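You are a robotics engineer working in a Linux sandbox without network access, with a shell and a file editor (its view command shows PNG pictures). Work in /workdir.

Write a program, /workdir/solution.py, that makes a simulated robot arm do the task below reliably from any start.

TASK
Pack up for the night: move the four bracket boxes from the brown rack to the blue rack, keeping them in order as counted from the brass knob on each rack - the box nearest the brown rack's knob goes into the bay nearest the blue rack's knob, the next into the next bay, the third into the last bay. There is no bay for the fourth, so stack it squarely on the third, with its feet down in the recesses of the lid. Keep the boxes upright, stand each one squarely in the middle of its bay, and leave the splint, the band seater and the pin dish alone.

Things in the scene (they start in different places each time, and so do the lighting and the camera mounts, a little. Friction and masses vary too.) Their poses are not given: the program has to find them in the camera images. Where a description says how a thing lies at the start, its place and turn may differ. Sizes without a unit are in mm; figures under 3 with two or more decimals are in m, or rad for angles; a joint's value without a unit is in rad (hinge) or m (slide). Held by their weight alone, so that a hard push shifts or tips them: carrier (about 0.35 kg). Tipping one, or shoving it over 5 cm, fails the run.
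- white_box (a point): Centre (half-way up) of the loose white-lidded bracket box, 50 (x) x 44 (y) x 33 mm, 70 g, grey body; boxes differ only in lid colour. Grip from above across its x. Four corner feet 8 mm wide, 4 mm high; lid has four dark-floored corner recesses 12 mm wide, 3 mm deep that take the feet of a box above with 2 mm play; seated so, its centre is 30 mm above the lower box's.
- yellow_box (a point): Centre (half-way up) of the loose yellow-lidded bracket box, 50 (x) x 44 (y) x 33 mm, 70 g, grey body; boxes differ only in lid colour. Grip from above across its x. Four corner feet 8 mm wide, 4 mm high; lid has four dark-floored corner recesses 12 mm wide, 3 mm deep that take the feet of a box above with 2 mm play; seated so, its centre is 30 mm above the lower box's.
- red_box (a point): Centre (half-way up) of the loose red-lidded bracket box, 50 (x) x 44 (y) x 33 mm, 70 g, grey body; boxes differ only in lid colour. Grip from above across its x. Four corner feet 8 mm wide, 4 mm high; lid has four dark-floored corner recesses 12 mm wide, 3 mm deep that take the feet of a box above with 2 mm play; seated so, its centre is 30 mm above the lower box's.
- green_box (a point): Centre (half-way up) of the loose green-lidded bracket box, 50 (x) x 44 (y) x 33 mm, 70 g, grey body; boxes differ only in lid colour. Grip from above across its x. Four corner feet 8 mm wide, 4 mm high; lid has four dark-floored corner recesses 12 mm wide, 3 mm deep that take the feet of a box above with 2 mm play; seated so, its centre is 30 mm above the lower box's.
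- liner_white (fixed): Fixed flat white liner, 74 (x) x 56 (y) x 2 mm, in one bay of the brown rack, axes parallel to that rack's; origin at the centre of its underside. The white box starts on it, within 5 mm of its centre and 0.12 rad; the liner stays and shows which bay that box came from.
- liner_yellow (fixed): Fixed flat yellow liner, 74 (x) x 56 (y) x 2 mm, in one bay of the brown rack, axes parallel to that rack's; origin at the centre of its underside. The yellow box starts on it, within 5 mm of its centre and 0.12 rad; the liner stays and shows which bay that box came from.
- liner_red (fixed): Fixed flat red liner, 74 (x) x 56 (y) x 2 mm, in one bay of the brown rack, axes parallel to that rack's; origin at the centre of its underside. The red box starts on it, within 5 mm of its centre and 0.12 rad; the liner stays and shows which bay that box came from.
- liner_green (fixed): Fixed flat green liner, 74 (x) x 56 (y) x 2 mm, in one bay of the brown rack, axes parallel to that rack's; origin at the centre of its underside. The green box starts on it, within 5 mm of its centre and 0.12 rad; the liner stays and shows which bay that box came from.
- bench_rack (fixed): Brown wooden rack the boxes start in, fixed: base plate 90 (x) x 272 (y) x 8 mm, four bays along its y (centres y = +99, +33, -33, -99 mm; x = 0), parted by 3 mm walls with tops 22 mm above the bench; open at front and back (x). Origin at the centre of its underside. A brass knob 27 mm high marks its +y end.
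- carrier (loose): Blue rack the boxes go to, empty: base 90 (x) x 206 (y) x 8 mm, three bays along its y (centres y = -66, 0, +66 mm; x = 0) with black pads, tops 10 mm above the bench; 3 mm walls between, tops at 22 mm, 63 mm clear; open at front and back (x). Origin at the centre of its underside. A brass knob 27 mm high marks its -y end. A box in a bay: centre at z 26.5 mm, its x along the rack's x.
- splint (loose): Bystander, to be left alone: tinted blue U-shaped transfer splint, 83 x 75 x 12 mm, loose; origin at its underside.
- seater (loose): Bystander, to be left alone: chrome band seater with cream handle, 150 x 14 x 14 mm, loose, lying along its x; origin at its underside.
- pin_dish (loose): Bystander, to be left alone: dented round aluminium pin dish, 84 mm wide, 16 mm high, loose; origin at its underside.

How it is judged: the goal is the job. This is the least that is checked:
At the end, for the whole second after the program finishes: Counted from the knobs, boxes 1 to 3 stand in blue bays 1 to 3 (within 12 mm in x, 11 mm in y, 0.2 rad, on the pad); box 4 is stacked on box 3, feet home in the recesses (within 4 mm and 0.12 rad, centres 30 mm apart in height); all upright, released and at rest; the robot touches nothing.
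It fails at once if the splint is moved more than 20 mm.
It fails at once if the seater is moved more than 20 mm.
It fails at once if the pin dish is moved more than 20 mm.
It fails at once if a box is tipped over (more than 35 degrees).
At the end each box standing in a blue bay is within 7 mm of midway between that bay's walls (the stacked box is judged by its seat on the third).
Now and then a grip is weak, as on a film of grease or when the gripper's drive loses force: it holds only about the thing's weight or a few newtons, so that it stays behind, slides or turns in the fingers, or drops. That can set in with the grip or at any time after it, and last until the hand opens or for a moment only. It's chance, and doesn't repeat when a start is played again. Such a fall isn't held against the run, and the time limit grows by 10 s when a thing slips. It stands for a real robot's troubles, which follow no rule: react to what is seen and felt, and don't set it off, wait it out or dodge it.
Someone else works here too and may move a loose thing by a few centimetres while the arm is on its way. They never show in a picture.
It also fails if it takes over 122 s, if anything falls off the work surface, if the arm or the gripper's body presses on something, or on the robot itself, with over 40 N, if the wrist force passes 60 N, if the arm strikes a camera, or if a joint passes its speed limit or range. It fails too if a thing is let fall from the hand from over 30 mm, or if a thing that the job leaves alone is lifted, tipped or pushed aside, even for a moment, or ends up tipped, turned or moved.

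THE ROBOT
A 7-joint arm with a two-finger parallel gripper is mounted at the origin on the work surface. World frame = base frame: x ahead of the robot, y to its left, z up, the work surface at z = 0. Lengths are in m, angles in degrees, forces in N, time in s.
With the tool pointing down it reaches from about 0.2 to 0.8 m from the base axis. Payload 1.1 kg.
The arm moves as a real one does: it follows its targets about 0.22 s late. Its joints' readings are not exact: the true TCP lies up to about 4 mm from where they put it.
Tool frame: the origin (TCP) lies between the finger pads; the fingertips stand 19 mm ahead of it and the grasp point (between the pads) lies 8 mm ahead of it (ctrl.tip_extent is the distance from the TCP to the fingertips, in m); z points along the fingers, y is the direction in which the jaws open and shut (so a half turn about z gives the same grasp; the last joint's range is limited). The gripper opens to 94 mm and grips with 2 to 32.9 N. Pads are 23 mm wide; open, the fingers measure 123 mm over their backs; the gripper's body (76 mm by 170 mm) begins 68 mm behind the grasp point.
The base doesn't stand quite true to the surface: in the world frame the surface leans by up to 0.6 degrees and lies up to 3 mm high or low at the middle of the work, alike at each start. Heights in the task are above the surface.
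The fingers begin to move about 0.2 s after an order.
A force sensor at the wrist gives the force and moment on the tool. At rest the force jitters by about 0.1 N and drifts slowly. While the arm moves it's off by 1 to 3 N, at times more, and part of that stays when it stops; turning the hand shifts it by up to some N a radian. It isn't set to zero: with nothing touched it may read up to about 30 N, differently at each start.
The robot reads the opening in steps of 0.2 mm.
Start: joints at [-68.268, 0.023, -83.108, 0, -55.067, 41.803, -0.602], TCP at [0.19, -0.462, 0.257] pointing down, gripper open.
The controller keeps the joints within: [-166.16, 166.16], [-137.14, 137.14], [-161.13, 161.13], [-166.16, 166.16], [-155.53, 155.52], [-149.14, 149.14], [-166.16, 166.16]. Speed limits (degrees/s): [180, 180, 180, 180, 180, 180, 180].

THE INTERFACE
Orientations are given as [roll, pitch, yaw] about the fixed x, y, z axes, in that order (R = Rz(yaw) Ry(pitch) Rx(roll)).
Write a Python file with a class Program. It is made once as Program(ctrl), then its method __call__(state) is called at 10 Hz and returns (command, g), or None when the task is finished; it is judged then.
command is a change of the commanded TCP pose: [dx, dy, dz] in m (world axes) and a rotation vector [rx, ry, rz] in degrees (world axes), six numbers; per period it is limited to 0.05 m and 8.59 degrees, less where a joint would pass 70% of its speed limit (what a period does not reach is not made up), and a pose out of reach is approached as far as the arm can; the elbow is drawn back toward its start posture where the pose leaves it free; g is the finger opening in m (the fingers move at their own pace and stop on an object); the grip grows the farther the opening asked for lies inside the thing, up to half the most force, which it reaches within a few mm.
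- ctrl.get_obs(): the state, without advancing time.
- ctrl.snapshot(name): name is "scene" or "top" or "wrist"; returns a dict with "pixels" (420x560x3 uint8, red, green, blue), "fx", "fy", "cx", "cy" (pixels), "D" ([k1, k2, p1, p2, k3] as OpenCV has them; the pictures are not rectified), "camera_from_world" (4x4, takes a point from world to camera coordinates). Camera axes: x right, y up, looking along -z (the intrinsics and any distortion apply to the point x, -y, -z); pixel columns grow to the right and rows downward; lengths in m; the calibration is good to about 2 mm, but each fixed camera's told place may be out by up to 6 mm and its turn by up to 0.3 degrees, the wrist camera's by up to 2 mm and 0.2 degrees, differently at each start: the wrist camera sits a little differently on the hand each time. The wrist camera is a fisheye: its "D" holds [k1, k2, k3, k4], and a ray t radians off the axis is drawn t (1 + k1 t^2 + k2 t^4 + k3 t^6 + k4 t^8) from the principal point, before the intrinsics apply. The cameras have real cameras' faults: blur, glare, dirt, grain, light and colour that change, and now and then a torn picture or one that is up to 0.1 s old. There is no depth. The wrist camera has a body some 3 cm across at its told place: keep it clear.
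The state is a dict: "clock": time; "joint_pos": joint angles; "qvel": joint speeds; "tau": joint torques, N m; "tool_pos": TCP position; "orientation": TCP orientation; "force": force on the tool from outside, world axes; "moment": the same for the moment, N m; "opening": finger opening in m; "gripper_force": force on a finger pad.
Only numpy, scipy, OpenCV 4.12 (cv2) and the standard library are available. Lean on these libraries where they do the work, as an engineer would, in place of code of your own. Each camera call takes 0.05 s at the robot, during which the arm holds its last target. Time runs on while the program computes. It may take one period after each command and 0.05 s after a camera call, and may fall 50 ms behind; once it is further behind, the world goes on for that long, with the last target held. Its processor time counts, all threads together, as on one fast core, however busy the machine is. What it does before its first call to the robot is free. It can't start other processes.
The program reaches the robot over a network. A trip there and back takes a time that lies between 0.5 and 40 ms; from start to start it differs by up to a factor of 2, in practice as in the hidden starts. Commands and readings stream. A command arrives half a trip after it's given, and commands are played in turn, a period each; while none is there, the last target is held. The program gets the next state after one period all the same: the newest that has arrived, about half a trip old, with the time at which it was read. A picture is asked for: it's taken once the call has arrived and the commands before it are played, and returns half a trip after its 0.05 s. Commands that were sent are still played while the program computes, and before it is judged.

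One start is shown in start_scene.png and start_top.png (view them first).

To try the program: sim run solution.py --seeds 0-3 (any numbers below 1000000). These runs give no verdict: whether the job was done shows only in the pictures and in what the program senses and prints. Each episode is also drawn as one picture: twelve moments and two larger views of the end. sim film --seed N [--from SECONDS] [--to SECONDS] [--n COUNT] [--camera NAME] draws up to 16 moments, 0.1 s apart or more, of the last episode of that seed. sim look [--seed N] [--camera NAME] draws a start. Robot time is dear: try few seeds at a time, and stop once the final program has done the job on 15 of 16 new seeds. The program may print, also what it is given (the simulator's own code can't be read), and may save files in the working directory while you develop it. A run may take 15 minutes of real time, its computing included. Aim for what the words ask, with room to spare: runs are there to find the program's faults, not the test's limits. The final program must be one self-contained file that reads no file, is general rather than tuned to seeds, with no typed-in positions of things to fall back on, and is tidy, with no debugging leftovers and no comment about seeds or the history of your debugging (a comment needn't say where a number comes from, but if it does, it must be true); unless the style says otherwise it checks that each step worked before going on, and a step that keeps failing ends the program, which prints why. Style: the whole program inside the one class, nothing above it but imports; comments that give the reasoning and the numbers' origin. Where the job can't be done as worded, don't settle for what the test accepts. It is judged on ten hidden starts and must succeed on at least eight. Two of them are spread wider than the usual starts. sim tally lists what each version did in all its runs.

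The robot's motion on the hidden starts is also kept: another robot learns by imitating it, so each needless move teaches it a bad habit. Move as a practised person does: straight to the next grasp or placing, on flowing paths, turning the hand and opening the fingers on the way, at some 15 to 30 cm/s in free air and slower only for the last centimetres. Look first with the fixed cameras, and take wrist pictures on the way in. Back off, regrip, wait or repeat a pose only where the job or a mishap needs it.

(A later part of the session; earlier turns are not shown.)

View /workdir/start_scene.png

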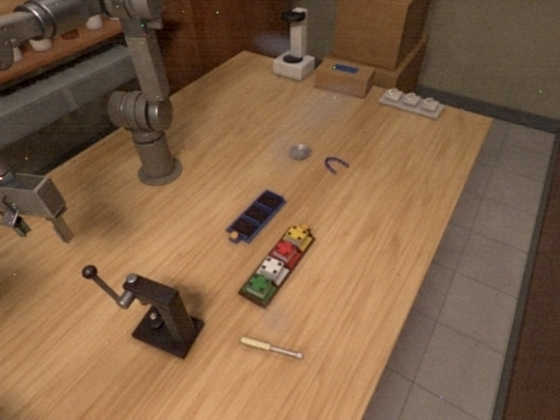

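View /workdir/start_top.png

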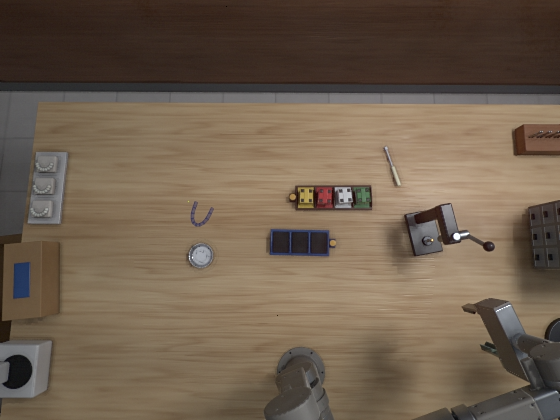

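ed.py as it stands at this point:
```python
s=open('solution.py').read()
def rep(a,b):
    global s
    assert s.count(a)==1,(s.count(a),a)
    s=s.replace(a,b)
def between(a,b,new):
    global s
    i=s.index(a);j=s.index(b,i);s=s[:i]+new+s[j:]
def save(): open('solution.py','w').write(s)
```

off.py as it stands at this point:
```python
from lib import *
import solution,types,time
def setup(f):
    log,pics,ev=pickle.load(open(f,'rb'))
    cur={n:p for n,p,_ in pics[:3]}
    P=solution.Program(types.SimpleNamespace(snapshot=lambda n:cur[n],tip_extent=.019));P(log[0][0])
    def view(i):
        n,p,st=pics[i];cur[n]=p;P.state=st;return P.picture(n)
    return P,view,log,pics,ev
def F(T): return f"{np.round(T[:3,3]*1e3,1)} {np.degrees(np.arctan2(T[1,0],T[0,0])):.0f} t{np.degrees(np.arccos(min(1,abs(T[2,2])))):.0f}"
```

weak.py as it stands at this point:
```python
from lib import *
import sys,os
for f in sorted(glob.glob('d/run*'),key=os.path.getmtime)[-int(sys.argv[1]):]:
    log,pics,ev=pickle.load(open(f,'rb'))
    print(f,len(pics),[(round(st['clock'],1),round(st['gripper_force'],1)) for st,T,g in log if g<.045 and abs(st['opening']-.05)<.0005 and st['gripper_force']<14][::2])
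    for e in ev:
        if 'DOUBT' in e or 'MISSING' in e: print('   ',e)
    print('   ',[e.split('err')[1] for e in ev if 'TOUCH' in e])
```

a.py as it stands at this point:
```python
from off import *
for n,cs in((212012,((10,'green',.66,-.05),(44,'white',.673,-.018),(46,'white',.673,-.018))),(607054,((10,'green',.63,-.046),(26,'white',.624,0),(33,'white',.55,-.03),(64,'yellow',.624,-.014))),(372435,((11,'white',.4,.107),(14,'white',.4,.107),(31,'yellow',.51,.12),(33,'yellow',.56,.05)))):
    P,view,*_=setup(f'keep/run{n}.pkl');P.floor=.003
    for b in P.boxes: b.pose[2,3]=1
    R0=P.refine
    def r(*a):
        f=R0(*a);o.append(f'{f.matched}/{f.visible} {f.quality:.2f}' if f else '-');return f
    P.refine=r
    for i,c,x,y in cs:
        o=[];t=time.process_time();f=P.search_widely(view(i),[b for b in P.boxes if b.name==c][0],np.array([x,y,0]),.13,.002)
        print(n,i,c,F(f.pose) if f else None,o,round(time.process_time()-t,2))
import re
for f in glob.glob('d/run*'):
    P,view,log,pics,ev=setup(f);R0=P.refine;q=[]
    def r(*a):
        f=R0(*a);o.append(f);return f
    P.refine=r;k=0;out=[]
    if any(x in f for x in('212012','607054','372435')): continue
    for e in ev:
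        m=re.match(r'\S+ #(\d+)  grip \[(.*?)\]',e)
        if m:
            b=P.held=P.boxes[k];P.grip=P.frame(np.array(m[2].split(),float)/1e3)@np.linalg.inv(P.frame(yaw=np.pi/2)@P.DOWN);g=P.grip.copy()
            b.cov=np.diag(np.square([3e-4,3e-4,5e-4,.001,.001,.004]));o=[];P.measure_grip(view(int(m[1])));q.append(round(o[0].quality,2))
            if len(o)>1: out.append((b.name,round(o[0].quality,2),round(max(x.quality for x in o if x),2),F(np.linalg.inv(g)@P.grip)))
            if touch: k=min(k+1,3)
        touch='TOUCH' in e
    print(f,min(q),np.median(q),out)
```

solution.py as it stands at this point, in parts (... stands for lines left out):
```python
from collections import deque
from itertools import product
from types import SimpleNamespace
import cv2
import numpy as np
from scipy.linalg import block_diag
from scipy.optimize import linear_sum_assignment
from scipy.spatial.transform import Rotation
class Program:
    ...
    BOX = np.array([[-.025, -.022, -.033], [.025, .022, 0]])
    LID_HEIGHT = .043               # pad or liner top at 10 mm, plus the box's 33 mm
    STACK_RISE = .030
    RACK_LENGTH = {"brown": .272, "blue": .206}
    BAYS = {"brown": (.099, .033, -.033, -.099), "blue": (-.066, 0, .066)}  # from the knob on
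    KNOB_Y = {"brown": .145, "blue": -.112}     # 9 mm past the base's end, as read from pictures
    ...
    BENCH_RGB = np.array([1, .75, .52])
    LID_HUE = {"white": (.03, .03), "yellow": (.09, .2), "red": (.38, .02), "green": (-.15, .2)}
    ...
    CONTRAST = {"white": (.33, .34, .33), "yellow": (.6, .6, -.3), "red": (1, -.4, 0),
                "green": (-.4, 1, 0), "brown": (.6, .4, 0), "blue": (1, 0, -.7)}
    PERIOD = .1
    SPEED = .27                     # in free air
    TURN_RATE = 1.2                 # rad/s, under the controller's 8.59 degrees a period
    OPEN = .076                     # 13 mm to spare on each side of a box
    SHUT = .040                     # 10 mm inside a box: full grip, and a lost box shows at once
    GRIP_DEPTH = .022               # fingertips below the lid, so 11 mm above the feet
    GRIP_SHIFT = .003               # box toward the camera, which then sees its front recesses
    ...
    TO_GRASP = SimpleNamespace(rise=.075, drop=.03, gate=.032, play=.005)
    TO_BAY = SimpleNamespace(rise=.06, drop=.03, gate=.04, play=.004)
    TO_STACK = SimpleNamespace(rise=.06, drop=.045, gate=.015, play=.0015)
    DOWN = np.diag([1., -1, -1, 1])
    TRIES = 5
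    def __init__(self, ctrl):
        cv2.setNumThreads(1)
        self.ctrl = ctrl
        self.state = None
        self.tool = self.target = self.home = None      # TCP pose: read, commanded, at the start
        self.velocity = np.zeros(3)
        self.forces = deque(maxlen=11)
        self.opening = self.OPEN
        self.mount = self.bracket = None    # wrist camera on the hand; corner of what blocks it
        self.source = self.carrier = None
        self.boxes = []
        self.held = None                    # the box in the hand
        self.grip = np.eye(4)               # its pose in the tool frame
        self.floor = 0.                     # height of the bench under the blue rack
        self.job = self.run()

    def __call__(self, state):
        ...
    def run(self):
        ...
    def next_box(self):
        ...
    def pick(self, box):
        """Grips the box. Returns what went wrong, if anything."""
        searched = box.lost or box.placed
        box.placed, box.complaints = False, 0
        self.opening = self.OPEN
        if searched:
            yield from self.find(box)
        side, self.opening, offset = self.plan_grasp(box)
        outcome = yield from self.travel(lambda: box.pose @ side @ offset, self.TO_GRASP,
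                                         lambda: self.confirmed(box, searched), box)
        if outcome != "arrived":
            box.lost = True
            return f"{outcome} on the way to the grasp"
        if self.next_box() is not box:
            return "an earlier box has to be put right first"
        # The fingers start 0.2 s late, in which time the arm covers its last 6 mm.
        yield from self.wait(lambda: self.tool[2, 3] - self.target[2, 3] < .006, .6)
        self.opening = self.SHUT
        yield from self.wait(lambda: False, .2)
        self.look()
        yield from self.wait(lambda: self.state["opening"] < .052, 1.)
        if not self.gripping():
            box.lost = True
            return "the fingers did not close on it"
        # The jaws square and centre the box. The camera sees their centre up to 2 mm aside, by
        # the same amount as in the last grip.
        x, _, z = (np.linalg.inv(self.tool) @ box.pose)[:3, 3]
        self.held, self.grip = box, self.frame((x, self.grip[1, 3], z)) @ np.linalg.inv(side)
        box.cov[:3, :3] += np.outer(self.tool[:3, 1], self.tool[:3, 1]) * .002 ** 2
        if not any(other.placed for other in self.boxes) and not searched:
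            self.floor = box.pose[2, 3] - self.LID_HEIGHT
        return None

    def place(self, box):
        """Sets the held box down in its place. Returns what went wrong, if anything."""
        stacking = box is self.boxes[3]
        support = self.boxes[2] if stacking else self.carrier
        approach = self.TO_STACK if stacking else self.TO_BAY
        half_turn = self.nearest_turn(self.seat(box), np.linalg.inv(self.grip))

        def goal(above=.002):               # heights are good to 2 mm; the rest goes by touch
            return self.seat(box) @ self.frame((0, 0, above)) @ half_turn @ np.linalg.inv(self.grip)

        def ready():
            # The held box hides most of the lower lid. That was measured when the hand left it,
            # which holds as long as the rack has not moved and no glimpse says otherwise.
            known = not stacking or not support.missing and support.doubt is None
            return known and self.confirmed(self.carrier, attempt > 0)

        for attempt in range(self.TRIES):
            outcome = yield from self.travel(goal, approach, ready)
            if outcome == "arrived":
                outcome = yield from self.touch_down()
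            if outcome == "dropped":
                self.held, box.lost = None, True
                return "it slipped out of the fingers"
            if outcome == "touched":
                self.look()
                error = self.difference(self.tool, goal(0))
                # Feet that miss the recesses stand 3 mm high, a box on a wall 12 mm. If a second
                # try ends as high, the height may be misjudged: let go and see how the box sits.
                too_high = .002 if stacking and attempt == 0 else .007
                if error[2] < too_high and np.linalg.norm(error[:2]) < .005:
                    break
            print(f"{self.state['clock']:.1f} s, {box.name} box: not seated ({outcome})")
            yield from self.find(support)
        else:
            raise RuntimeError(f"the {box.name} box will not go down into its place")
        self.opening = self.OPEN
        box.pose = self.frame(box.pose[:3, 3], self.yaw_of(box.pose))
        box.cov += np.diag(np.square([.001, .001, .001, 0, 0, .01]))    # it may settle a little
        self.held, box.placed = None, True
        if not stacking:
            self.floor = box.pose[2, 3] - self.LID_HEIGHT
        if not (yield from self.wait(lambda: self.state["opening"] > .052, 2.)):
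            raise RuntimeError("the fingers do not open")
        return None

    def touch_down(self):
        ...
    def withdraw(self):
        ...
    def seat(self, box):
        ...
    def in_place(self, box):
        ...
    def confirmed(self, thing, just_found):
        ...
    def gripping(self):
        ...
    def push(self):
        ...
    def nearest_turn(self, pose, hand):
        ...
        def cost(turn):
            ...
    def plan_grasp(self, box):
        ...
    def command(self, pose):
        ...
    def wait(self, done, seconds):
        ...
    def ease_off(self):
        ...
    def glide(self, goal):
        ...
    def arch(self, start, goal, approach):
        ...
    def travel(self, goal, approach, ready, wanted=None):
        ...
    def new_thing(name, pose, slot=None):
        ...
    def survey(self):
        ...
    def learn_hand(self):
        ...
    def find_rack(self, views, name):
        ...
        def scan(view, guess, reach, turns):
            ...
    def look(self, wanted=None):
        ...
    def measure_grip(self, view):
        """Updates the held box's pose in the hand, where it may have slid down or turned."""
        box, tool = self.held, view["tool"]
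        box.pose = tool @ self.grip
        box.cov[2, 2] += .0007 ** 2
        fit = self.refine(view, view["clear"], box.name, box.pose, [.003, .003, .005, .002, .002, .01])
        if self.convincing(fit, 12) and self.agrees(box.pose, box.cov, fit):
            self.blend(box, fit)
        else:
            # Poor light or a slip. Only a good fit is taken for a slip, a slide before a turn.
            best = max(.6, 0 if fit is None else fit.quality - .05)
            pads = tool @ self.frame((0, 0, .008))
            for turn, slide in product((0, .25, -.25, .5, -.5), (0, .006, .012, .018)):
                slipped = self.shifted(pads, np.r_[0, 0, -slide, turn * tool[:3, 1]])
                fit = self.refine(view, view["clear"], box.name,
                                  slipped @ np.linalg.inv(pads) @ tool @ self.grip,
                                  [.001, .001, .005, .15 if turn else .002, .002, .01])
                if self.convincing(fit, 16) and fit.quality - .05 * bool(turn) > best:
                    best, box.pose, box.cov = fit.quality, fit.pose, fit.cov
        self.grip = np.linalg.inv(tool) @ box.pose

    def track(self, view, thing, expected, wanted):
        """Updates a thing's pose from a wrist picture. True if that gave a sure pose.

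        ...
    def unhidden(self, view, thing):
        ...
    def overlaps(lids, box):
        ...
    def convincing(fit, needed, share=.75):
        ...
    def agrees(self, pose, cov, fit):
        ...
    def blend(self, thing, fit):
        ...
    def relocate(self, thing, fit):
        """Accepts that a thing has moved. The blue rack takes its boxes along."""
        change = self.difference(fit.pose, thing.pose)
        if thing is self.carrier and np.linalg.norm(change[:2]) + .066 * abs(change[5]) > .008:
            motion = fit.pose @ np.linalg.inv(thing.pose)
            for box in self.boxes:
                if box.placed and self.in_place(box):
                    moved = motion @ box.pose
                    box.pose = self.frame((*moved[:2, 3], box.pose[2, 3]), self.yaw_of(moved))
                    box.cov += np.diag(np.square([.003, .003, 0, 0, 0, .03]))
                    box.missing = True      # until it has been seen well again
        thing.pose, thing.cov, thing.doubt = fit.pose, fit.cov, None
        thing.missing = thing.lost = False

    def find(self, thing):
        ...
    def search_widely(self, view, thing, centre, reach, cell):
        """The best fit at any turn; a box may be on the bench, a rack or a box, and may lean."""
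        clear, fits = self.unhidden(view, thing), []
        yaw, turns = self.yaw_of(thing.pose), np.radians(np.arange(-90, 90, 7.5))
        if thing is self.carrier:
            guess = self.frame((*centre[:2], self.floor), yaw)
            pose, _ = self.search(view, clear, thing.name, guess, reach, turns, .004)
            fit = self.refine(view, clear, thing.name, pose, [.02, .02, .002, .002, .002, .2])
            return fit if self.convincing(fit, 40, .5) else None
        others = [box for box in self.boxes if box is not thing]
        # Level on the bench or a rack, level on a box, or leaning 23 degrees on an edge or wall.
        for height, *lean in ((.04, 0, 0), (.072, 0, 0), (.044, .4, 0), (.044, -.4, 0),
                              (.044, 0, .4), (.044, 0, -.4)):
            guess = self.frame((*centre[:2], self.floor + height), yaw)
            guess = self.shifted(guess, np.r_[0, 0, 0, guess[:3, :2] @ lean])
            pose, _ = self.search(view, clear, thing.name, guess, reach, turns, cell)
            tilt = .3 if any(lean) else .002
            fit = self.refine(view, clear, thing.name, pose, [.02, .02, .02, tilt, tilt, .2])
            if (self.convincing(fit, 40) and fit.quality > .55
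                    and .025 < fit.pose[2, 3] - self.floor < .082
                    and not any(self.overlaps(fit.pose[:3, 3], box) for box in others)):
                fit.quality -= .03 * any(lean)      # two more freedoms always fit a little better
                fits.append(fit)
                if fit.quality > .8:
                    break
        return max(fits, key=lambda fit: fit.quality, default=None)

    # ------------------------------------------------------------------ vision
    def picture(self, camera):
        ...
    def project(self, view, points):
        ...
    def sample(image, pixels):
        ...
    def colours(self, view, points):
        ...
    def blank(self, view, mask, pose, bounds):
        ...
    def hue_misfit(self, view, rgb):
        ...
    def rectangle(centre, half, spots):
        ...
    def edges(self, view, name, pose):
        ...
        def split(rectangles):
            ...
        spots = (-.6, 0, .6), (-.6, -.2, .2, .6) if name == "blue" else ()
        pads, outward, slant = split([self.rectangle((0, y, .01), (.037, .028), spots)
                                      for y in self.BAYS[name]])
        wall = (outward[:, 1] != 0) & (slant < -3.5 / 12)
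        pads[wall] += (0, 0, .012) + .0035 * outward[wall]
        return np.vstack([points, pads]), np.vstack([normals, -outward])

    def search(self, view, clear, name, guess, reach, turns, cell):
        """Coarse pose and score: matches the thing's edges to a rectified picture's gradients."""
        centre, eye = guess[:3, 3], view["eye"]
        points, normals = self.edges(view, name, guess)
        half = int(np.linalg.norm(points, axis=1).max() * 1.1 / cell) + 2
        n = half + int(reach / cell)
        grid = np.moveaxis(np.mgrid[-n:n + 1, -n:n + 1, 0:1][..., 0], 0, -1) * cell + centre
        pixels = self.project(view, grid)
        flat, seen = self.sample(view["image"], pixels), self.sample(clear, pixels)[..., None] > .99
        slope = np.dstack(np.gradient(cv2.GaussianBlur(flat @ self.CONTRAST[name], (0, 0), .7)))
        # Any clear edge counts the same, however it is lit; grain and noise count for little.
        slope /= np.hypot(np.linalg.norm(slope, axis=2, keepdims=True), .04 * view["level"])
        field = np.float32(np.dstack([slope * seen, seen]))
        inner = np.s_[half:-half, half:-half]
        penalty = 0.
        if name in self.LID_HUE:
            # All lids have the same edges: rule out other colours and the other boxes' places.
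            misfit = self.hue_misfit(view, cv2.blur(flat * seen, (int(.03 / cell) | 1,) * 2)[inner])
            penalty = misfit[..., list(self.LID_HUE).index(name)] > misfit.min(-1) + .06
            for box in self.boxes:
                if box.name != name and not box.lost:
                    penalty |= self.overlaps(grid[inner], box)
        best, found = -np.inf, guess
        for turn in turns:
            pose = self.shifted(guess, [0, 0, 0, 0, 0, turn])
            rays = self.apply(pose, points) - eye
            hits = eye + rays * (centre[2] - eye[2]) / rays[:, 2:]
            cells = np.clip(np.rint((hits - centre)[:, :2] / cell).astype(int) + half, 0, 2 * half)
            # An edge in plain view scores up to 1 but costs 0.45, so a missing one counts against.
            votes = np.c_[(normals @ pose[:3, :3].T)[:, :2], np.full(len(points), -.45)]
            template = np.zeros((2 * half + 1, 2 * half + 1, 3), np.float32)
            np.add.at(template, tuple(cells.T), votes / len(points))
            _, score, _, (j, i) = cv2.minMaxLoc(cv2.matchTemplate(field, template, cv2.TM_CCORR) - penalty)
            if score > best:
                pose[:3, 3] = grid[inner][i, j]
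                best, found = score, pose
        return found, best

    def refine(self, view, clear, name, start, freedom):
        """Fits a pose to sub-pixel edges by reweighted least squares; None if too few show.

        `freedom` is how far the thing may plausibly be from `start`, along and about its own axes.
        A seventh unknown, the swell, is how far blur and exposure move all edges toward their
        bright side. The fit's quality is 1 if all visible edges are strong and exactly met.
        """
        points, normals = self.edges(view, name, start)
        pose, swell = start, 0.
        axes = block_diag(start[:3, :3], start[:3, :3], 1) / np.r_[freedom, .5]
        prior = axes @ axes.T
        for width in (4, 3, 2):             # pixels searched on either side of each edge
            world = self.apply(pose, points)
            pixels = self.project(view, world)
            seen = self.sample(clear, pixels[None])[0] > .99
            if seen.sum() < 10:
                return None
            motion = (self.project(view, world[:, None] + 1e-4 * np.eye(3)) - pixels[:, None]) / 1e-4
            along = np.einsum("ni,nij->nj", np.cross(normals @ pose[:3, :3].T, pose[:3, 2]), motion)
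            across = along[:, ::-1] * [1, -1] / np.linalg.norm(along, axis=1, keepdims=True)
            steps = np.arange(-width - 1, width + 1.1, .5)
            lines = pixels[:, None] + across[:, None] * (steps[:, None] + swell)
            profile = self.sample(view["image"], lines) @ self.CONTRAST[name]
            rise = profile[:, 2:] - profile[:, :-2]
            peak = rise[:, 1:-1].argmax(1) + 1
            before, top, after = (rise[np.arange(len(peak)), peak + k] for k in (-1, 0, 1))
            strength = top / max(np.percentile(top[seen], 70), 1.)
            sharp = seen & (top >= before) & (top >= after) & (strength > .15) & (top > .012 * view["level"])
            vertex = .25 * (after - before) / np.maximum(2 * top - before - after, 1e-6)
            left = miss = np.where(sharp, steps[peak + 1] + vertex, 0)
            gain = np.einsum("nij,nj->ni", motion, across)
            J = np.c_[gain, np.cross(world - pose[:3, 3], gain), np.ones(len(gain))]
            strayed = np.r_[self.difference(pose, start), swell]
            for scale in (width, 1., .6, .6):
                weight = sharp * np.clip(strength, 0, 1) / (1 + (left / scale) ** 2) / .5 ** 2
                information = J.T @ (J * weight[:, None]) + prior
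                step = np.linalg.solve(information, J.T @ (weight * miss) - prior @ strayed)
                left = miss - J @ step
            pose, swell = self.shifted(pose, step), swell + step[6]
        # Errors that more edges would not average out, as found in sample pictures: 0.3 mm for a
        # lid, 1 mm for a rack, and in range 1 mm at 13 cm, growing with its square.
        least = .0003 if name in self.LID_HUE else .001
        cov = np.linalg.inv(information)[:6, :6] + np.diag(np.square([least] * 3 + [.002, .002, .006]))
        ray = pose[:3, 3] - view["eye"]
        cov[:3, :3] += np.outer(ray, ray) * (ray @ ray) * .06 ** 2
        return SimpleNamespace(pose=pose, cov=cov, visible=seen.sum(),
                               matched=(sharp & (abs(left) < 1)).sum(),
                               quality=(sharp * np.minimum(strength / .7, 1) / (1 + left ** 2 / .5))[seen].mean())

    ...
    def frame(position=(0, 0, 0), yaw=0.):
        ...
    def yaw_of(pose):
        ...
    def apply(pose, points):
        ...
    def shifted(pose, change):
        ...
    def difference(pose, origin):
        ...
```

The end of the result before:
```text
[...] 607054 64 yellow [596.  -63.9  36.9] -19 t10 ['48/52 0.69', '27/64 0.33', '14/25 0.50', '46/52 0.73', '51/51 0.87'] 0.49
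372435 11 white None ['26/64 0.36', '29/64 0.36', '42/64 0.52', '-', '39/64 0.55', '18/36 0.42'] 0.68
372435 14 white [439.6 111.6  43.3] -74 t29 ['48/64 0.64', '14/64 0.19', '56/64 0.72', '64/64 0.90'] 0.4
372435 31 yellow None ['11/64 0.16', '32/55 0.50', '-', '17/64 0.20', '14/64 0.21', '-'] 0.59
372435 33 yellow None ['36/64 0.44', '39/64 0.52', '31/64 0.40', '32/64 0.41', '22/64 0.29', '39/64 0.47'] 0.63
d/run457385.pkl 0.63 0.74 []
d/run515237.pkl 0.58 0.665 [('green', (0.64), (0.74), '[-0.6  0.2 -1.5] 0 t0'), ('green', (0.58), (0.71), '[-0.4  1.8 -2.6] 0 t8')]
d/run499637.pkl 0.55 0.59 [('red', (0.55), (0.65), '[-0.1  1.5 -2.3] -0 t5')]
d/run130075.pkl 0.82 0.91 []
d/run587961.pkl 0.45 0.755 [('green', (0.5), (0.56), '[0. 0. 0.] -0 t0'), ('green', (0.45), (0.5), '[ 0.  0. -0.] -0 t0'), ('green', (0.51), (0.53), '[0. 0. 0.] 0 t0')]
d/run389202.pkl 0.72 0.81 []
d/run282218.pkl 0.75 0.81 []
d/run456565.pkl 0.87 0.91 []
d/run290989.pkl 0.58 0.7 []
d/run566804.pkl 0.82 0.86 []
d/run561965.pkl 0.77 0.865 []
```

```bash
cd /workdir; python3 - <<'E'
from ed import *
between("            tilt = .3 if any(lean)","        return max(fits, key=lambda fit: fit.quality, default",'''            tilt = .3 if any(lean) else .002
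            for quarter in (0, np.pi / 2):  # the recesses lie nearly in a square
                fit = self.refine(view, clear, thing.name, pose @ self.frame(yaw=quarter),
                                  [.02, .02, .02, tilt, tilt, .2])
                if (self.convincing(fit, 40) and fit.quality > .62
                        and .025 < fit.pose[2, 3] - self.floor < .082
                        and not any(self.overlaps(fit.pose[:3, 3], box) for box in others)):
                    fit.quality -= .03 * any(lean)      # two more freedoms always fit better
                    fits.append(fit)
            if any(fit.quality > .82 for fit in fits):
                break
''')
between("        if self.convincing(fit, 12) and self.agrees","        self.grip = np.linalg.inv(tool) @ box.pose",'''        if self.convincing(fit, 12) and self.agrees(box.pose, box.cov, fit):
            self.blend(box, fit)
        else:
            # A slip, or just poor light: only a clearly better fit is taken for a large slip.
            fits = [fit] if self.convincing(fit, 16) else []
            bar = .6 if fit is None else max(.6, fit.quality + .15)
            pads = tool @ self.frame((0, 0, .008))
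            for turn, slide in product((0, .25, -.25, .5, -.5), (0, .006, .012, .018)):
                slipped = self.shifted(pads, np.r_[0, 0, -slide, turn * tool[:3, 1]])
                fit = self.refine(view, view["clear"], box.name,
                                  slipped @ np.linalg.inv(pads) @ box.pose,
                                  [.001, .001, .005, .15 if turn else .002, .002, .01])
                if self.convincing(fit, 16):
                    fit.quality -= .05 * bool(turn)
                    fits += [fit] if fit.quality > bar else []
            if fits:
                self.relocate(box, max(fits, key=lambda fit: fit.quality))
''')
rep("""keepdims=True), .04 * view["level"])""","""keepdims=True), faint * view["level"])""")
rep("""        slope /= np.hypot""","""        faint = .015 if name in self.LID_HUE else .04
        slope /= np.hypot""")
save()
a=open('a.py').read()
a=a.replace("    for b in P.boxes: b.pose[2,3]=1\n","").replace("        o=[];t=time","        for b in P.boxes[:[b.name for b in P.boxes].index(c)]: b.pose=P.seat(b)\n        o=[];t=time")
open('a.py','w').write(a)
E
OPENBLAS_NUM_THREADS=1 python3 a.py | sed 's/np.float64//g'
```

```text
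212012 10 green [635.  -36.4  31.3] -97 t1 ['15/32 0.39', '13/32 0.37', '10/32 0.26', '14/29 0.38', '64/64 0.88', '46/64 0.56'] 0.43
212012 44 white None ['13/32 0.32', '8/22 0.31', '15/64 0.18', '15/64 0.17', '21/64 0.24', '11/64 0.15', '17/27 0.46', '15/24 0.53', '19/64 0.22', '20/64 0.20', '28/64 0.33', '23/64 0.29'] 0.88
212012 46 white None ['15/64 0.19', '11/64 0.17', '42/64 0.54', '34/64 0.49', '13/64 0.18', '16/64 0.18', '16/64 0.21', '16/64 0.18', '13/64 0.20', '15/64 0.21', '18/64 0.21', '21/64 0.19'] 0.87
607054 10 green [594.  -52.3  36.2] 4 t13 ['56/64 0.66', '33/64 0.47', '-', '-', '39/64 0.49', '43/64 0.53', '25/64 0.26', '15/64 0.23', '36/64 0.48', '36/64 0.47', '45/64 0.52', '64/64 0.86'] 0.88
607054 26 white None ['29/64 0.31', '30/64 0.41', '52/64 0.55', '37/64 0.48', '30/64 0.40', '39/64 0.51', '38/64 0.44', '32/64 0.39', '38/64 0.49', '34/64 0.42', '33/64 0.46', '37/64 0.47'] 0.89
607054 33 white [605.1   7.9  40. ] -13 t30 ['39/64 0.47', '34/64 0.36', '26/47 0.46', '31/44 0.53', '25/64 0.22', '15/64 0.18', '25/49 0.37', '14/60 0.21', '38/64 0.49', '29/64 0.38', '64/64 0.91', '43/64 0.52'] 0.89
607054 64 yellow [596.2 -62.4  40. ] -19 t11 ['48/52 0.69', '33/58 0.44', '27/64 0.33', '20/64 0.22', '50/50 0.88', '36/55 0.55'] 0.44
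372435 11 white None ['28/64 0.39', '27/64 0.34', '29/64 0.36', '20/58 0.22', '42/64 0.52', '31/64 0.39', '-', '-', '39/64 0.55', '26/64 0.33', '-', '10/14 0.66'] 0.55
372435 14 white [439.6 111.6  42.9] -73 t29 ['48/64 0.64', '32/64 0.43', '14/64 0.19', '10/64 0.14', '56/64 0.72', '38/64 0.54', '64/64 0.91', '47/64 0.61'] 0.37
372435 31 yellow None ['11/64 0.16', '13/64 0.15', '25/45 0.39', '20/32 0.41', '15/64 0.21', '16/64 0.22', '17/64 0.20', '15/64 0.20', '14/64 0.21', '20/64 0.23', '20/64 0.20', '17/64 0.20'] 0.58
372435 33 yellow None ['36/64 0.44', '24/64 0.28', '39/64 0.52', '40/64 0.48', '31/64 0.40', '35/64 0.36', '32/64 0.41', '21/64 0.28', '18/64 0.26', '24/64 0.29', '39/64 0.47', '30/64 0.34'] 0.66
d/run457385.pkl 0.63 0.74 []
d/run515237.pkl 0.58 0.665 [('green', (0.64), (0.71), '[-0.  0.  0.] -0 t0'), ('green', (0.58), (0.66), '[ 0. -0.  0.] -0 t0')]
d/run499637.pkl 0.55 0.59 [('red', (0.55), (0.6), '[-0. -0. -0.] 0 t0')]
d/run130075.pkl 0.82 0.91 []
d/run587961.pkl 0.45 0.755 [('green', (0.5), (0.56), '[0. 0. 0.] -0 t0'), ('green', (0.45), (0.5), '[ 0.  0. -0.] -0 t0'), ('green', (0.51), (0.53), '[0. 0. 0.] 0 t0')]
d/run389202.pkl 0.72 0.81 []
d/run282218.pkl 0.75 0.81 []
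d/run456565.pkl 0.87 0.91 []
d/run290989.pkl 0.58 0.7 []
d/run566804.pkl 0.82 0.86 []
d/run561965.pkl 0.77 0.865 []
```

```bash
cd /workdir; cat > b.py <<'E'
from off import *
rows=[]
for n,i,c,x,y in((212012,10,'green',.66,-.05),(607054,26,'white',.624,0),(372435,11,'white',.4,.107)):
    P,view,*_=setup(f'keep/run{n}.pkl');P.floor=.003
    for b in P.boxes[:[b.name for b in P.boxes].index(c)]: b.pose=P.seat(b)
    v=view(i);mt=cv2.matchTemplate;mm=cv2.minMaxLoc;A=[];B=[]
    def m(f,t,k):
        global fld;fld=f;r=mt(f,t,k);A.append(r);return r
    cv2.matchTemplate=m;cv2.minMaxLoc=lambda s:(B.append(s),mm(s))[1]
    p,s=P.search(v,v['clear'],c,P.frame((x,y,.043)),.13,np.radians(np.arange(-90,90,7.5)),.002);print(F(p),s,np.max(A))
    cv2.matchTemplate=mt;cv2.minMaxLoc=mm
    g=lambda a:cv2.resize(np.uint8(np.clip(a,0,1)*255),(450,450))
    rows.append(np.hstack([g(np.hypot(fld[...,0],fld[...,1])),g(np.max(A,0)*2+.4),g(np.max(B,0)*2+.4)]))
cv2.imwrite('m.png',np.vstack(rows))
E
python3 b.py
```

View /workdir/m.png

```text
[638. -38.  43.] 82 t0 0.17222803831100464 0.41772133
[634.   6.  43.] -15 t0 0.3046598434448242 0.31982666
[414. 105.  43.] -75 t0 0.16523069143295288 0.16523069
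```

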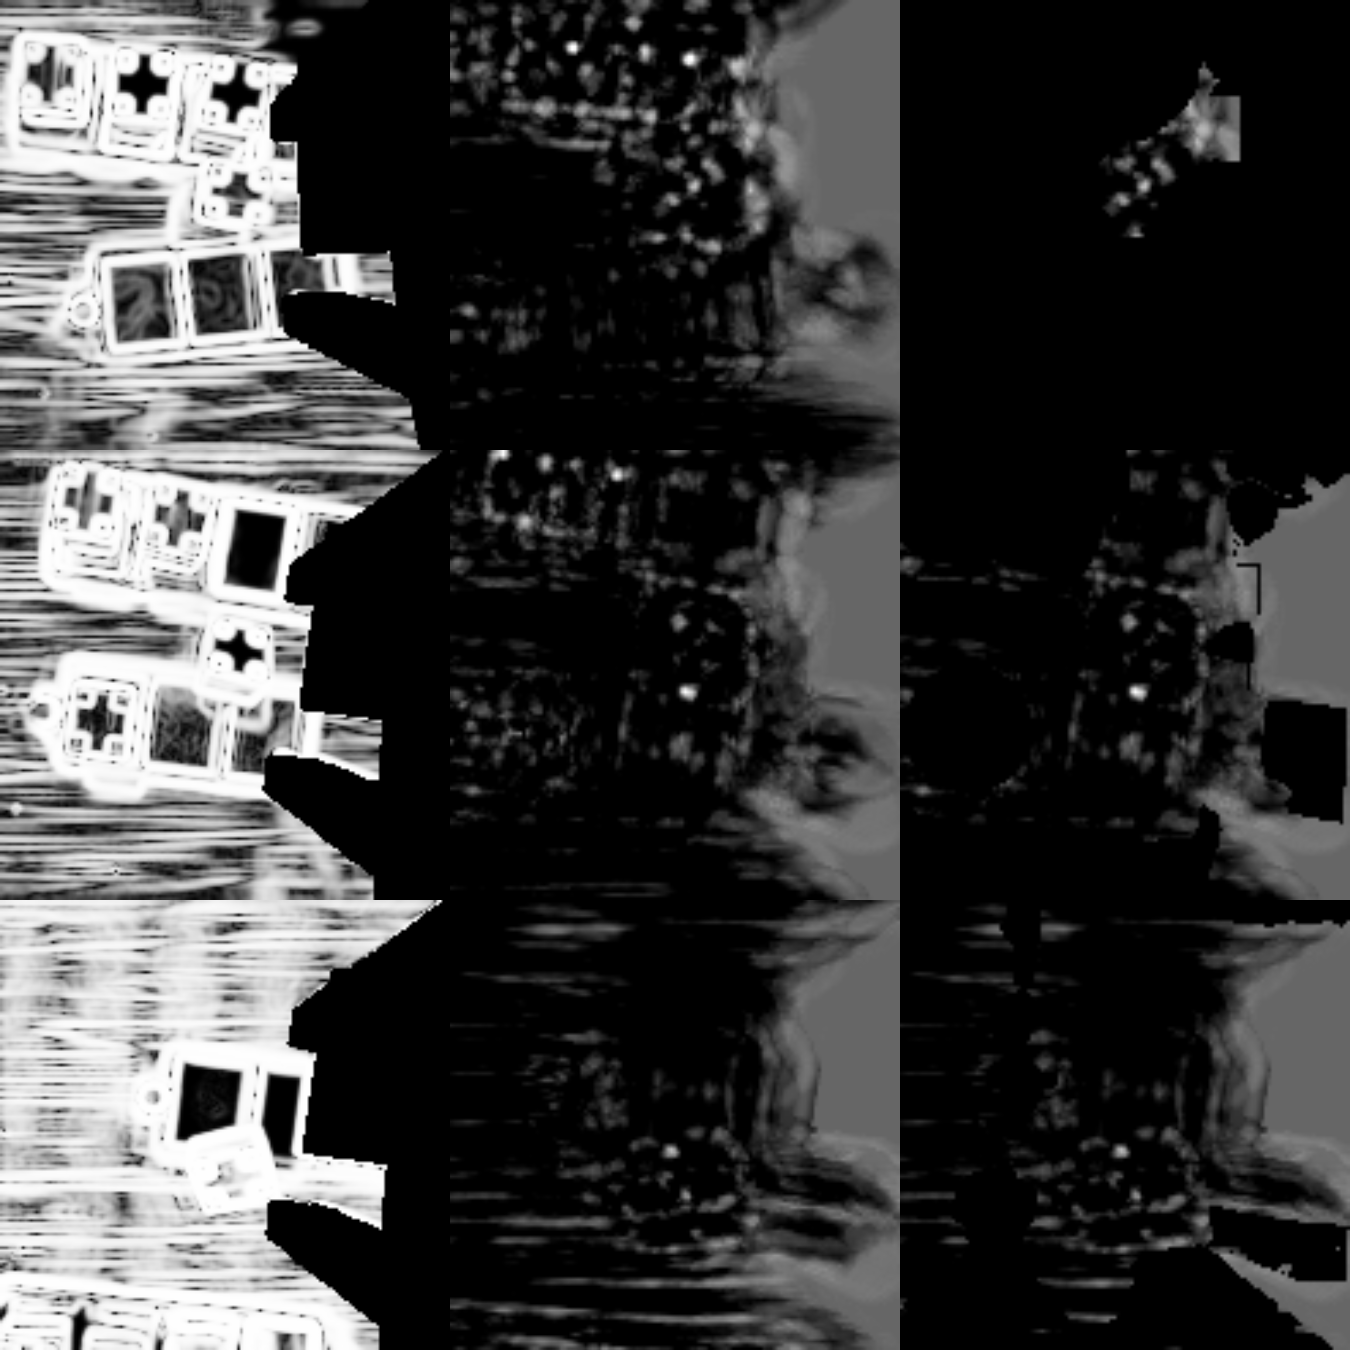

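```bash
cd /workdir; python3 - <<'E'
from ed import *
between("    def search(self","    def refine(self",'''    def search(self, view, clear, name, guess, reach, turns, cell):
        """Coarse pose and score: matches the thing's edges to a rectified picture's gradients."""
        lid, centre, eye = name in self.LID_HUE, guess[:3, 3], view["eye"]
        points, normals = self.edges(view, name, guess)
        # Each point weighs four things: the gradient along x and y, being in view, and the
        # gradient's size. An edge scores up to 1 but costs 0.45, so a missing one counts against.
        votes = np.c_[normals[:, :2], np.tile((-.45, 0), (len(points), 1))] / len(points)
        if lid:
            # A lid's thin rim may blur away, but the cross between its recesses is always plain.
            votes *= np.where((points * normals).sum(1, keepdims=True) > 0, .5, 1.5)
            cross = np.vstack([np.outer((-.016, -.008, 0, .008, .016), axis) for axis in np.eye(3)[:2]])
            points = np.vstack([points, cross])
            votes = np.vstack([votes, np.tile((0, 0, .02, -.04), (len(cross), 1))])
        half = int(np.linalg.norm(points, axis=1).max() * 1.1 / cell) + 2
        n = half + int(reach / cell)
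        grid = np.moveaxis(np.mgrid[-n:n + 1, -n:n + 1, 0:1][..., 0], 0, -1) * cell + centre
        pixels = self.project(view, grid)
        flat, seen = self.sample(view["image"], pixels), self.sample(clear, pixels)[..., None] > .99
        slope = np.dstack(np.gradient(cv2.GaussianBlur(flat @ self.CONTRAST[name], (0, 0), .7)))
        size = np.linalg.norm(slope, axis=2, keepdims=True)
        # Any clear edge counts the same, however it is lit; grain and noise count for little.
        scale = np.hypot(size, .03 * view["level"])
        field = np.float32(np.dstack([slope, scale, size]) / scale * seen)
        inner = np.s_[half:-half, half:-half]
        barred = False
        if lid:
            # All lids have the same edges: rule out other colours and the other boxes' places.
            misfit = self.hue_misfit(view, cv2.blur(flat * seen, (int(.03 / cell) | 1,) * 2)[inner])
            barred = misfit[..., list(self.LID_HUE).index(name)] > misfit.min(-1) + .06
            for box in self.boxes:
                if box.name != name and not box.lost:
                    barred |= self.overlaps(grid[inner], box)
        best, found = -np.inf, guess
        for turn in turns:
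            pose = self.shifted(guess, [0, 0, 0, 0, 0, turn])
            rays = self.apply(pose, points) - eye
            hits = eye + rays * (centre[2] - eye[2]) / rays[:, 2:]
            cells = np.clip(np.rint((hits - centre)[:, :2] / cell).astype(int) + half, 0, 2 * half)
            template = np.zeros((2 * half + 1, 2 * half + 1, 4), np.float32)
            np.add.at(template, tuple(cells.T), np.c_[votes[:, :2] @ pose[:2, :2].T, votes[:, 2:]])
            scores = cv2.matchTemplate(field, template, cv2.TM_CCORR) - barred
            _, score, _, (j, i) = cv2.minMaxLoc(scores)
            if score > best:
                pose[:3, 3] = grid[inner][i, j]
                best, found = score, pose
        return found, best

''')
save()
a=open('a.py').read()
open('a.py','w').write(a[:a.index('import re')].replace(",o,round",",round")+'''
import re
# coarse search from displaced guesses on recorded frames
rng=np.random.default_rng(0);tot=bad=0
for f in glob.glob('d/run*'):
    if any(x in f for x in('212012','607054','372435')): continue
    P,view,log,pics,ev=setup(f);fr={}
    for e in ev:
        m=re.match(r'\\S+ #(\\d+) .(white|red|green|yellow) True (\\d+)/\\d+ fit \\[(.*?)\\] (\\S+)',e)
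        if m: fr.setdefault(int(m[1]),[]).append((m[2],int(m[3]),P.frame(np.array(m[4].split(),float)/1e3,np.radians(float(m[5])))))
    B={b.name:b for b in P.boxes};o=[]
    for i,L in list(fr.items())[::2]:
        for b in P.boxes: b.pose[2,3]=1
        for n,k,T in L: B[n].pose=T.copy()
        v=view(i)
        if pics[i][2]['opening']<.052: P.blank(v,v['clear'],v['tool'],[[-.025,-.027,-.004],[.02,.025,.03]])
        for n,k,T in L:
            if k<28: continue
            p,s=P.search(v,v['clear'],n,P.shifted(T,np.r_[rng.uniform(-.03,.03,2),0,0,0,rng.uniform(-.2,.2)]),.06,np.radians(np.arange(-24,25,8)),.0015);tot+=1
            if np.linalg.norm((p-T)[:2,3])>.005: bad+=1;o.append((i,n,k))
    print(f,o)
print(bad,tot)
''')
E
OPENBLAS_NUM_THREADS=1 python3 a.py
```

```text
212012 10 green [635.  -36.5  31.4] -97 t0 0.19
212012 44 white None 0.91
212012 46 white None 0.82
607054 10 green [594.  -52.3  36.2] 4 t13 0.52
607054 26 white [604.6  12.3  40. ] -13 t29 0.38
607054 33 white [605.1   7.9  40. ] -13 t30 0.81
607054 64 yellow [596.1 -62.6  39.7] -19 t11 0.42
372435 11 white [440.7 112.2  43.3] -74 t29 0.66
372435 14 white [439.6 111.6  43.3] -74 t29 0.57
372435 31 yellow None 0.82
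372435 33 yellow None 0.82
d/run457385.pkl []
d/run515237.pkl []
d/run499637.pkl []
d/run130075.pkl [(37, 'green', 33)]
d/run587961.pkl []
d/run389202.pkl []
d/run282218.pkl []
d/run456565.pkl []
d/run290989.pkl []
d/run566804.pkl []
d/run561965.pkl []
1 492
```

```bash
cd /workdir; python3 - <<'E'
from ed import *
between("        self.opening = self.SHUT\n","        # The jaws square",'''        if not (yield from self.close_fingers()):
            box.lost = True
            return "the fingers did not close on it"
''')
rep('''    def place(self, box):''','''    def close_fingers(self):
        """Closes on a box, afresh if the grip is felt to be weak. True if a box is held."""
        for regrip in (False, True):
            if regrip:
                print(f"{self.state['clock']:.1f} s: weak grip, gripping again")
                yield from self.open_fingers()
            self.opening = self.SHUT
            yield from self.wait(lambda: False, .2)
            self.look()                     # a sharp picture, while the fingers are on their way
            yield from self.wait(lambda: self.state["opening"] < .052, 1.)
            firm = yield from self.wait(lambda: self.state["gripper_force"] > 10, .2)   # of 16 N
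            if firm or not self.gripping():
                break
        return self.gripping()

    def open_fingers(self, opening=.06):
        self.opening = opening
        if not (yield from self.wait(lambda: self.state["opening"] > .052, 2.)):
            raise RuntimeError("the fingers do not open")

    def place(self, box):''')
rep("""        self.opening = self.OPEN
        box.pose = self.frame(""","""        box.pose = self.frame(""")
rep("""        if not (yield from self.wait(lambda: self.state["opening"] > .052, 2.)):
            raise RuntimeError("the fingers do not open")
        return None""","""        yield from self.open_fingers(self.OPEN)
        return None""")
rep("""        self.opening = self.OPEN
        if searched:
""","""        if searched:
            yield from self.open_fingers(self.OPEN)
""")
rep("""            yield from self.open_fingers(self.OPEN)
            yield from self.find(box)""","""            self.opening = self.OPEN
            yield from self.find(box)""")
rep("""        box.pose = self.frame(box.pose[:3, 3], self.yaw_of(box.pose))
        box.cov += np.diag(np.square([.001, .001, .001, 0, 0, .01]))    # it may settle a little
        self.held, box.placed = None, True
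        if not stacking:
            self.floor""","""        # Let go, the box settles a little, and upright if it was not.
        box.pose = self.frame(box.pose[:3, 3], self.yaw_of(box.pose))
        box.cov += np.diag(np.square([.001, .001, .001, 0, 0, .01]))
        self.held, box.placed = None, True
        if not stacking:
            self.floor""")
save()
E
cat > inj3.txt <<'E'

Logged = Program
class Program(Logged):
    def __init__(s,c): Logged.__init__(s,c); s.didit=set()
    def mode(s): return int(abs(s.pics[1][1]['camera_from_world'][0,3])*1e7)==456565
    def case(s,b): return ([(.012,0),(0,.25),(.007,0),(0,0)] if s.mode() else [(0,-.4),(.016,0),(0,-.15),(.006,.2)])[b.slot] if b.tries==1 else (0,0)
    def plan_grasp(s,b):
        side,o,off=Logged.plan_grasp(s,b); d,t=s.case(b)
        pad=s.frame((0,0,.008))
        return side,o,off@s.frame((0,0,-d))@pad@s.shifted(np.eye(4),[0,0,0,0,t,0])@np.linalg.inv(pad)
    def pick(s,b):
        r=yield from Logged.pick(s,b)
        if r is None and any(s.case(b)):
            print('true grip',s.f(np.linalg.inv(s.tool)@b.pose)); s.grip[0,3]=s.grip[2,3]=-.003
        return r
    def seat(s,b):
        T=Logged.seat(s,b)
        if s.mode() and b.slot==3 and 1 not in s.didit: T[1,3]+=.004
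        return T
    def find(s,t):
        if t.slot in(2,3) and s.boxes[3].tries: s.didit.add(1)
        yield from Logged.find(s,t)
    def touch_down(s):
        print(' believed',s.f(s.grip)); return (yield from Logged.touch_down(s))
E
cat solution.py wrap.txt inj3.txt > test_slip.py; sim run test_slip.py --seeds 5,7 | grep -v drawn; python3 weak.py 2
```

```text
seed 5: ran (35.08 s, 0.75 s of it while the program computed)
  peaks (forces smoothed over 0.04 s; joint_speed as a share of its limit): {'wrist_N': 10.91, 'joint_speed': 0.28}
  printed:
    true grip [-3.1 -0.7  9.4] 89.8 t0.1
    6.2 reloc red [662.3  49.5  90.4] -2.1 t0.1 -> [660.3  49.2  78.6] -2.0 t0.1
     believed [-3.2 -2.1  9.3] 89.8 t0.0
    9.1 reloc red [440.1  28.2  38.8] -8.4 t0.0 -> [440.3  28.8  44.7] -8.4 t0.0
    true grip [-0.  -0.6 -2. ] 90.0 t14.3
    13.0 reloc green [659.5 -17.6  81.1] -1.1 t13.9 -> [659.8 -11.5  79.3] -0.8 t0.9
     believed [ 2.2 -2.1 -0.4] 89.6 t13.0
    true grip [-2.5 -0.7  5.2] 89.9 t0.1
    19.5 reloc yellow [651.2 -75.1  87.7] -8.8 t0.1 -> [651.2 -74.5  80.3] -8.5 t0.1
     believed [-2.3 -2.2  4.8] 89.8 t0.0
    22.6 reloc yellow [459.5 158.8  38.9] -8.4 t0.0 -> [459.5 159.2  45.7] -8.4 t0.0
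     believed [-2.3 -2.3 -1.8] 89.9 t0.0
    29.6 s, white box: not seated (touched)
    30.6 reloc yellow [459.7 159.   44.8] -8.7 t0.0 -> [459.7 159.2  43.2] -9.0 t0.0
     believed [-2.2 -2.3 -1.7] 89.9 t0.0
    Packed, from the knob: red, green, yellow, white
    log 456565 final [('red', '[-0.2 -0.1 -0.6] -0.4 t0.1'), ('green', '[ 0.2 -2.4 -1. ] -0.4 t0.0'), ('yellow', '[ 0.7  1.4 -2. ] -0.6 t0.0'), ('white', '[ 0.6 -0.2 -0.2] -0.1 t0.0')]
seed 7: ran (57.01 s, 4.24 s of it while the program computed)
  peaks (forces smoothed over 0.04 s; joint_speed as a share of its limit): {'wrist_N': 20.52, 'joint_speed': 0.38}
  printed:
    true grip [-7.2 -0.5 -1.1] 90.0 t22.9
    6.4 reloc yellow [592.1 237.4  83.7] -1.6 t22.1 -> [591.5 232.6  83.5] -1.4 t2.6
     believed [-7.4 -0.6 -1. ] 89.9 t24.6
    true grip [-2.7 -0.4 13.8] 89.9 t0.0
    13.2 reloc green [515.7 162.5 112. ] 0.1 t0.2 -> [515.5 162.3  97.9] 0.5 t12.0
     believed [-2.9 -0.8 11.4] 89.8 t11.9
    true grip [-4.2 -0.3 -1.7] 90.0 t8.6
    18.5 reloc white [582.1 113.9  85.1] -4.7 t8.1 -> [582.3 111.7  83. ] -4.6 t8.1
    19.0 reloc green [400.7 157.3  51.5] 5.0 t0.0 -> [398.7 151.4  44.3] 4.2 t0.0
     believed [-4.8 -0.4 -0.4] 90.0 t0.0
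    22.9 reloc green [401.  150.   47.3] 4.6 t0.0 -> [400.8 150.8  44.4] 4.6 t0.0
     believed [-3.  -0.7 -3. ] 89.8 t0.0
    true grip [-1.8 -0.6  3.7] 90.0 t11.5
    33.6 s, red box: not seated (lost sight)
    34.5 reloc white [394.8 226.7  48.4] 4.8 t0.0 -> [394.  229.9  42.9] 6.5 t10.1
     believed [-1.3 -0.5  0.3] 90.1 t0.0
    36.3 s, red box: not seated (touched)
    37.3 reloc white [394.2 229.5  45.4] 6.2 t10.1 -> [394.2 229.6  46.4] 5.1 t0.0
     believed [-1.2 -0.5  0.4] 90.1 t0.0
    38.9 s, red box: not seated (touched)
    39.9 reloc white [394.2 229.6  46.2] 5.0 t0.0 -> [394.2 229.7  45.8] 5.1 t0.0
     believed [-1.2 -0.5  0.6] 90.1 t0.0
    41.4 s, red box: not seated (touched)
    42.4 reloc white [394.2 229.6  46.2] 5.0 t0.0 -> [394.2 229.7  45.8] 4.9 t0.0
     believed [-1.1 -0.5  0.7] 90.1 t0.0
    45.4 reloc red [395.7 230.2  84.4] 5.0 t0.0 -> [397.6 227.4  77.7] 8.5 t0.0
    46.4 reloc red [397.6 227.4  77.3] 8.8 t0.0 -> [397.6 227.4  77.3] 9.0 t0.0
    48.2 s, red box: an earlier box has to be put right first
    Stopped: the white box is not to be seen
    log 457385 final [('yellow', '[-0.9 -1.8 -1.7] -0.1 t0.1'), ('green', '[-0.  -0.3 -2. ] -0.0 t0.0'), ('white', '[ 0.2  6.3 -1.4] -0.3 t0.0'), ('red', '[ 3.1 -2.9  0.7] 4.1 t0.1')]
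2 run
d/run456565.pkl 50 [(6.8, 13.0), (7.0, 13.0), (7.3, 13.0), (7.6, 13.0), (7.8, 13.0), (8.0, 13.0), (8.2, 13.0), (8.4, 13.0), (8.6, 13.0), (8.8, 13.0), (9.0, 12.9), (19.2, 10.2), (19.4, 10.2), (19.7, 10.2), (19.9, 10.2), (20.1, 10.2), (20.4, 10.2), (20.6, 10.2), (20.8, 10.2), (21.1, 10.2), (21.3, 10.2), (21.5, 10.2), (21.7, 10.2), (21.9, 10.2), (22.1, 10.2), (22.3, 10.2), (22.5, 10.2)]
    [' [ 0.2 -0.2 -7.1] push 0.0', ' [ 0.4 -0.3 -2.6] push 9.0', ' [ 0.3 -0.5 -7.1] push -0.0', ' [ 0.4 -0.2  0.9] push 8.6', ' [ 0.3 -0.2 -1.8] push 11.3']
d/run457385.pkl 83 []
    15.76 #23  green False 48/48 fit [400.8 150.2  45. ] 4.9 t0.0 bel [400.7 157.3  51.5] 5.0 t0.0 tool [414. 162. 102.] DOUBTMISSING
    16.15 #24  green False 27/27 fit [400.1 150.9  46.8] 4.6 t0.0 bel [400.7 157.3  51.5] 5.0 t0.0 tool [479. 146. 123.] DOUBTMISSING
    22.91 #33  white False 4/14 fit [357.2 216.5  46.8] -15.2 t0.0 bel [395.2 223.7  48.2] 5.1 t0.0 tool [400. 172. 144.] MISSING
    23.38 #34  white False 19/35 fit [442.  249.1  55.8] 4.5 t0.0 bel [395.2 223.7  48.2] 5.1 t0.0 tool [401. 167. 146.] MISSING
    32.22 #48  white False 16/17 fit [428.6 191.6  48.1] 17.9 t0.0 bel [395.2 223.7  48.2] 5.1 t0.0 tool [445. 179. 142.] MISSING
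    32.41 #49  white False 10/28 fit [429.2 210.2  51.4] 9.0 t0.0 bel [395.2 223.7  48.2] 5.1 t0.0 tool [417. 207. 137.] MISSING
    32.60 #50  white False 14/26 fit [373.7 220.   51.1] 36.1 t0.0 bel [395.2 223.7  48.2] 5.1 t0.0 tool [401. 220. 126.] MISSING
    32.80 #51  white False 10/22 fit [375.2 220.3  49.1] 29.2 t0.0 bel [395.2 223.7  48.2] 5.1 t0.0 tool [397. 224. 115.] MISSING
    33.00 #52  white False 17/32 fit [386.9 214.8  44.6] 5.1 t0.0 bel [395.2 223.7  48.2] 5.1 t0.0 tool [396. 225. 101.] MISSING
    33.19 #53  white False 18/32 fit [386.6 214.   43.5] 5.2 t0.0 bel [395.2 223.7  48.2] 5.1 t0.0 tool [396. 225.  96.] MISSING
    33.38 #54  white False 15/28 fit [386.7 213.8  44.3] 7.1 t0.0 bel [395.2 223.7  48.2] 5.1 t0.0 tool [396. 225.  95.] MISSING
    33.58 #55  white False 14/27 fit [386.3 214.1  43.2] 6.9 t0.0 bel [395.2 223.7  48.2] 5.1 t0.0 tool [396. 225.  95.] MISSING
    45.16 #72 *red False 64/64 fit [397.6 227.4  77.7] 8.6 t0.0 bel [395.7 230.2  84.4] 5.0 t0.0 tool [395. 231. 151.] DOUBT
    [' [ 0.3 -0.6 -0.8] push 14.0', ' [-0.  -0.7  2.2] push 11.0', ' [ 0.2 -0.3 -5.5] push 7.5', ' [ 0.1  0.1 -2.8] push 15.4', ' [ 0.5 -0.1  5.6] push 18.3', ' [1.4 0.5 5.3] push 20.4', ' [1.4 0.5 5.1] push 20.0', ' [1.3 0.5 5. ] push 19.1']
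```

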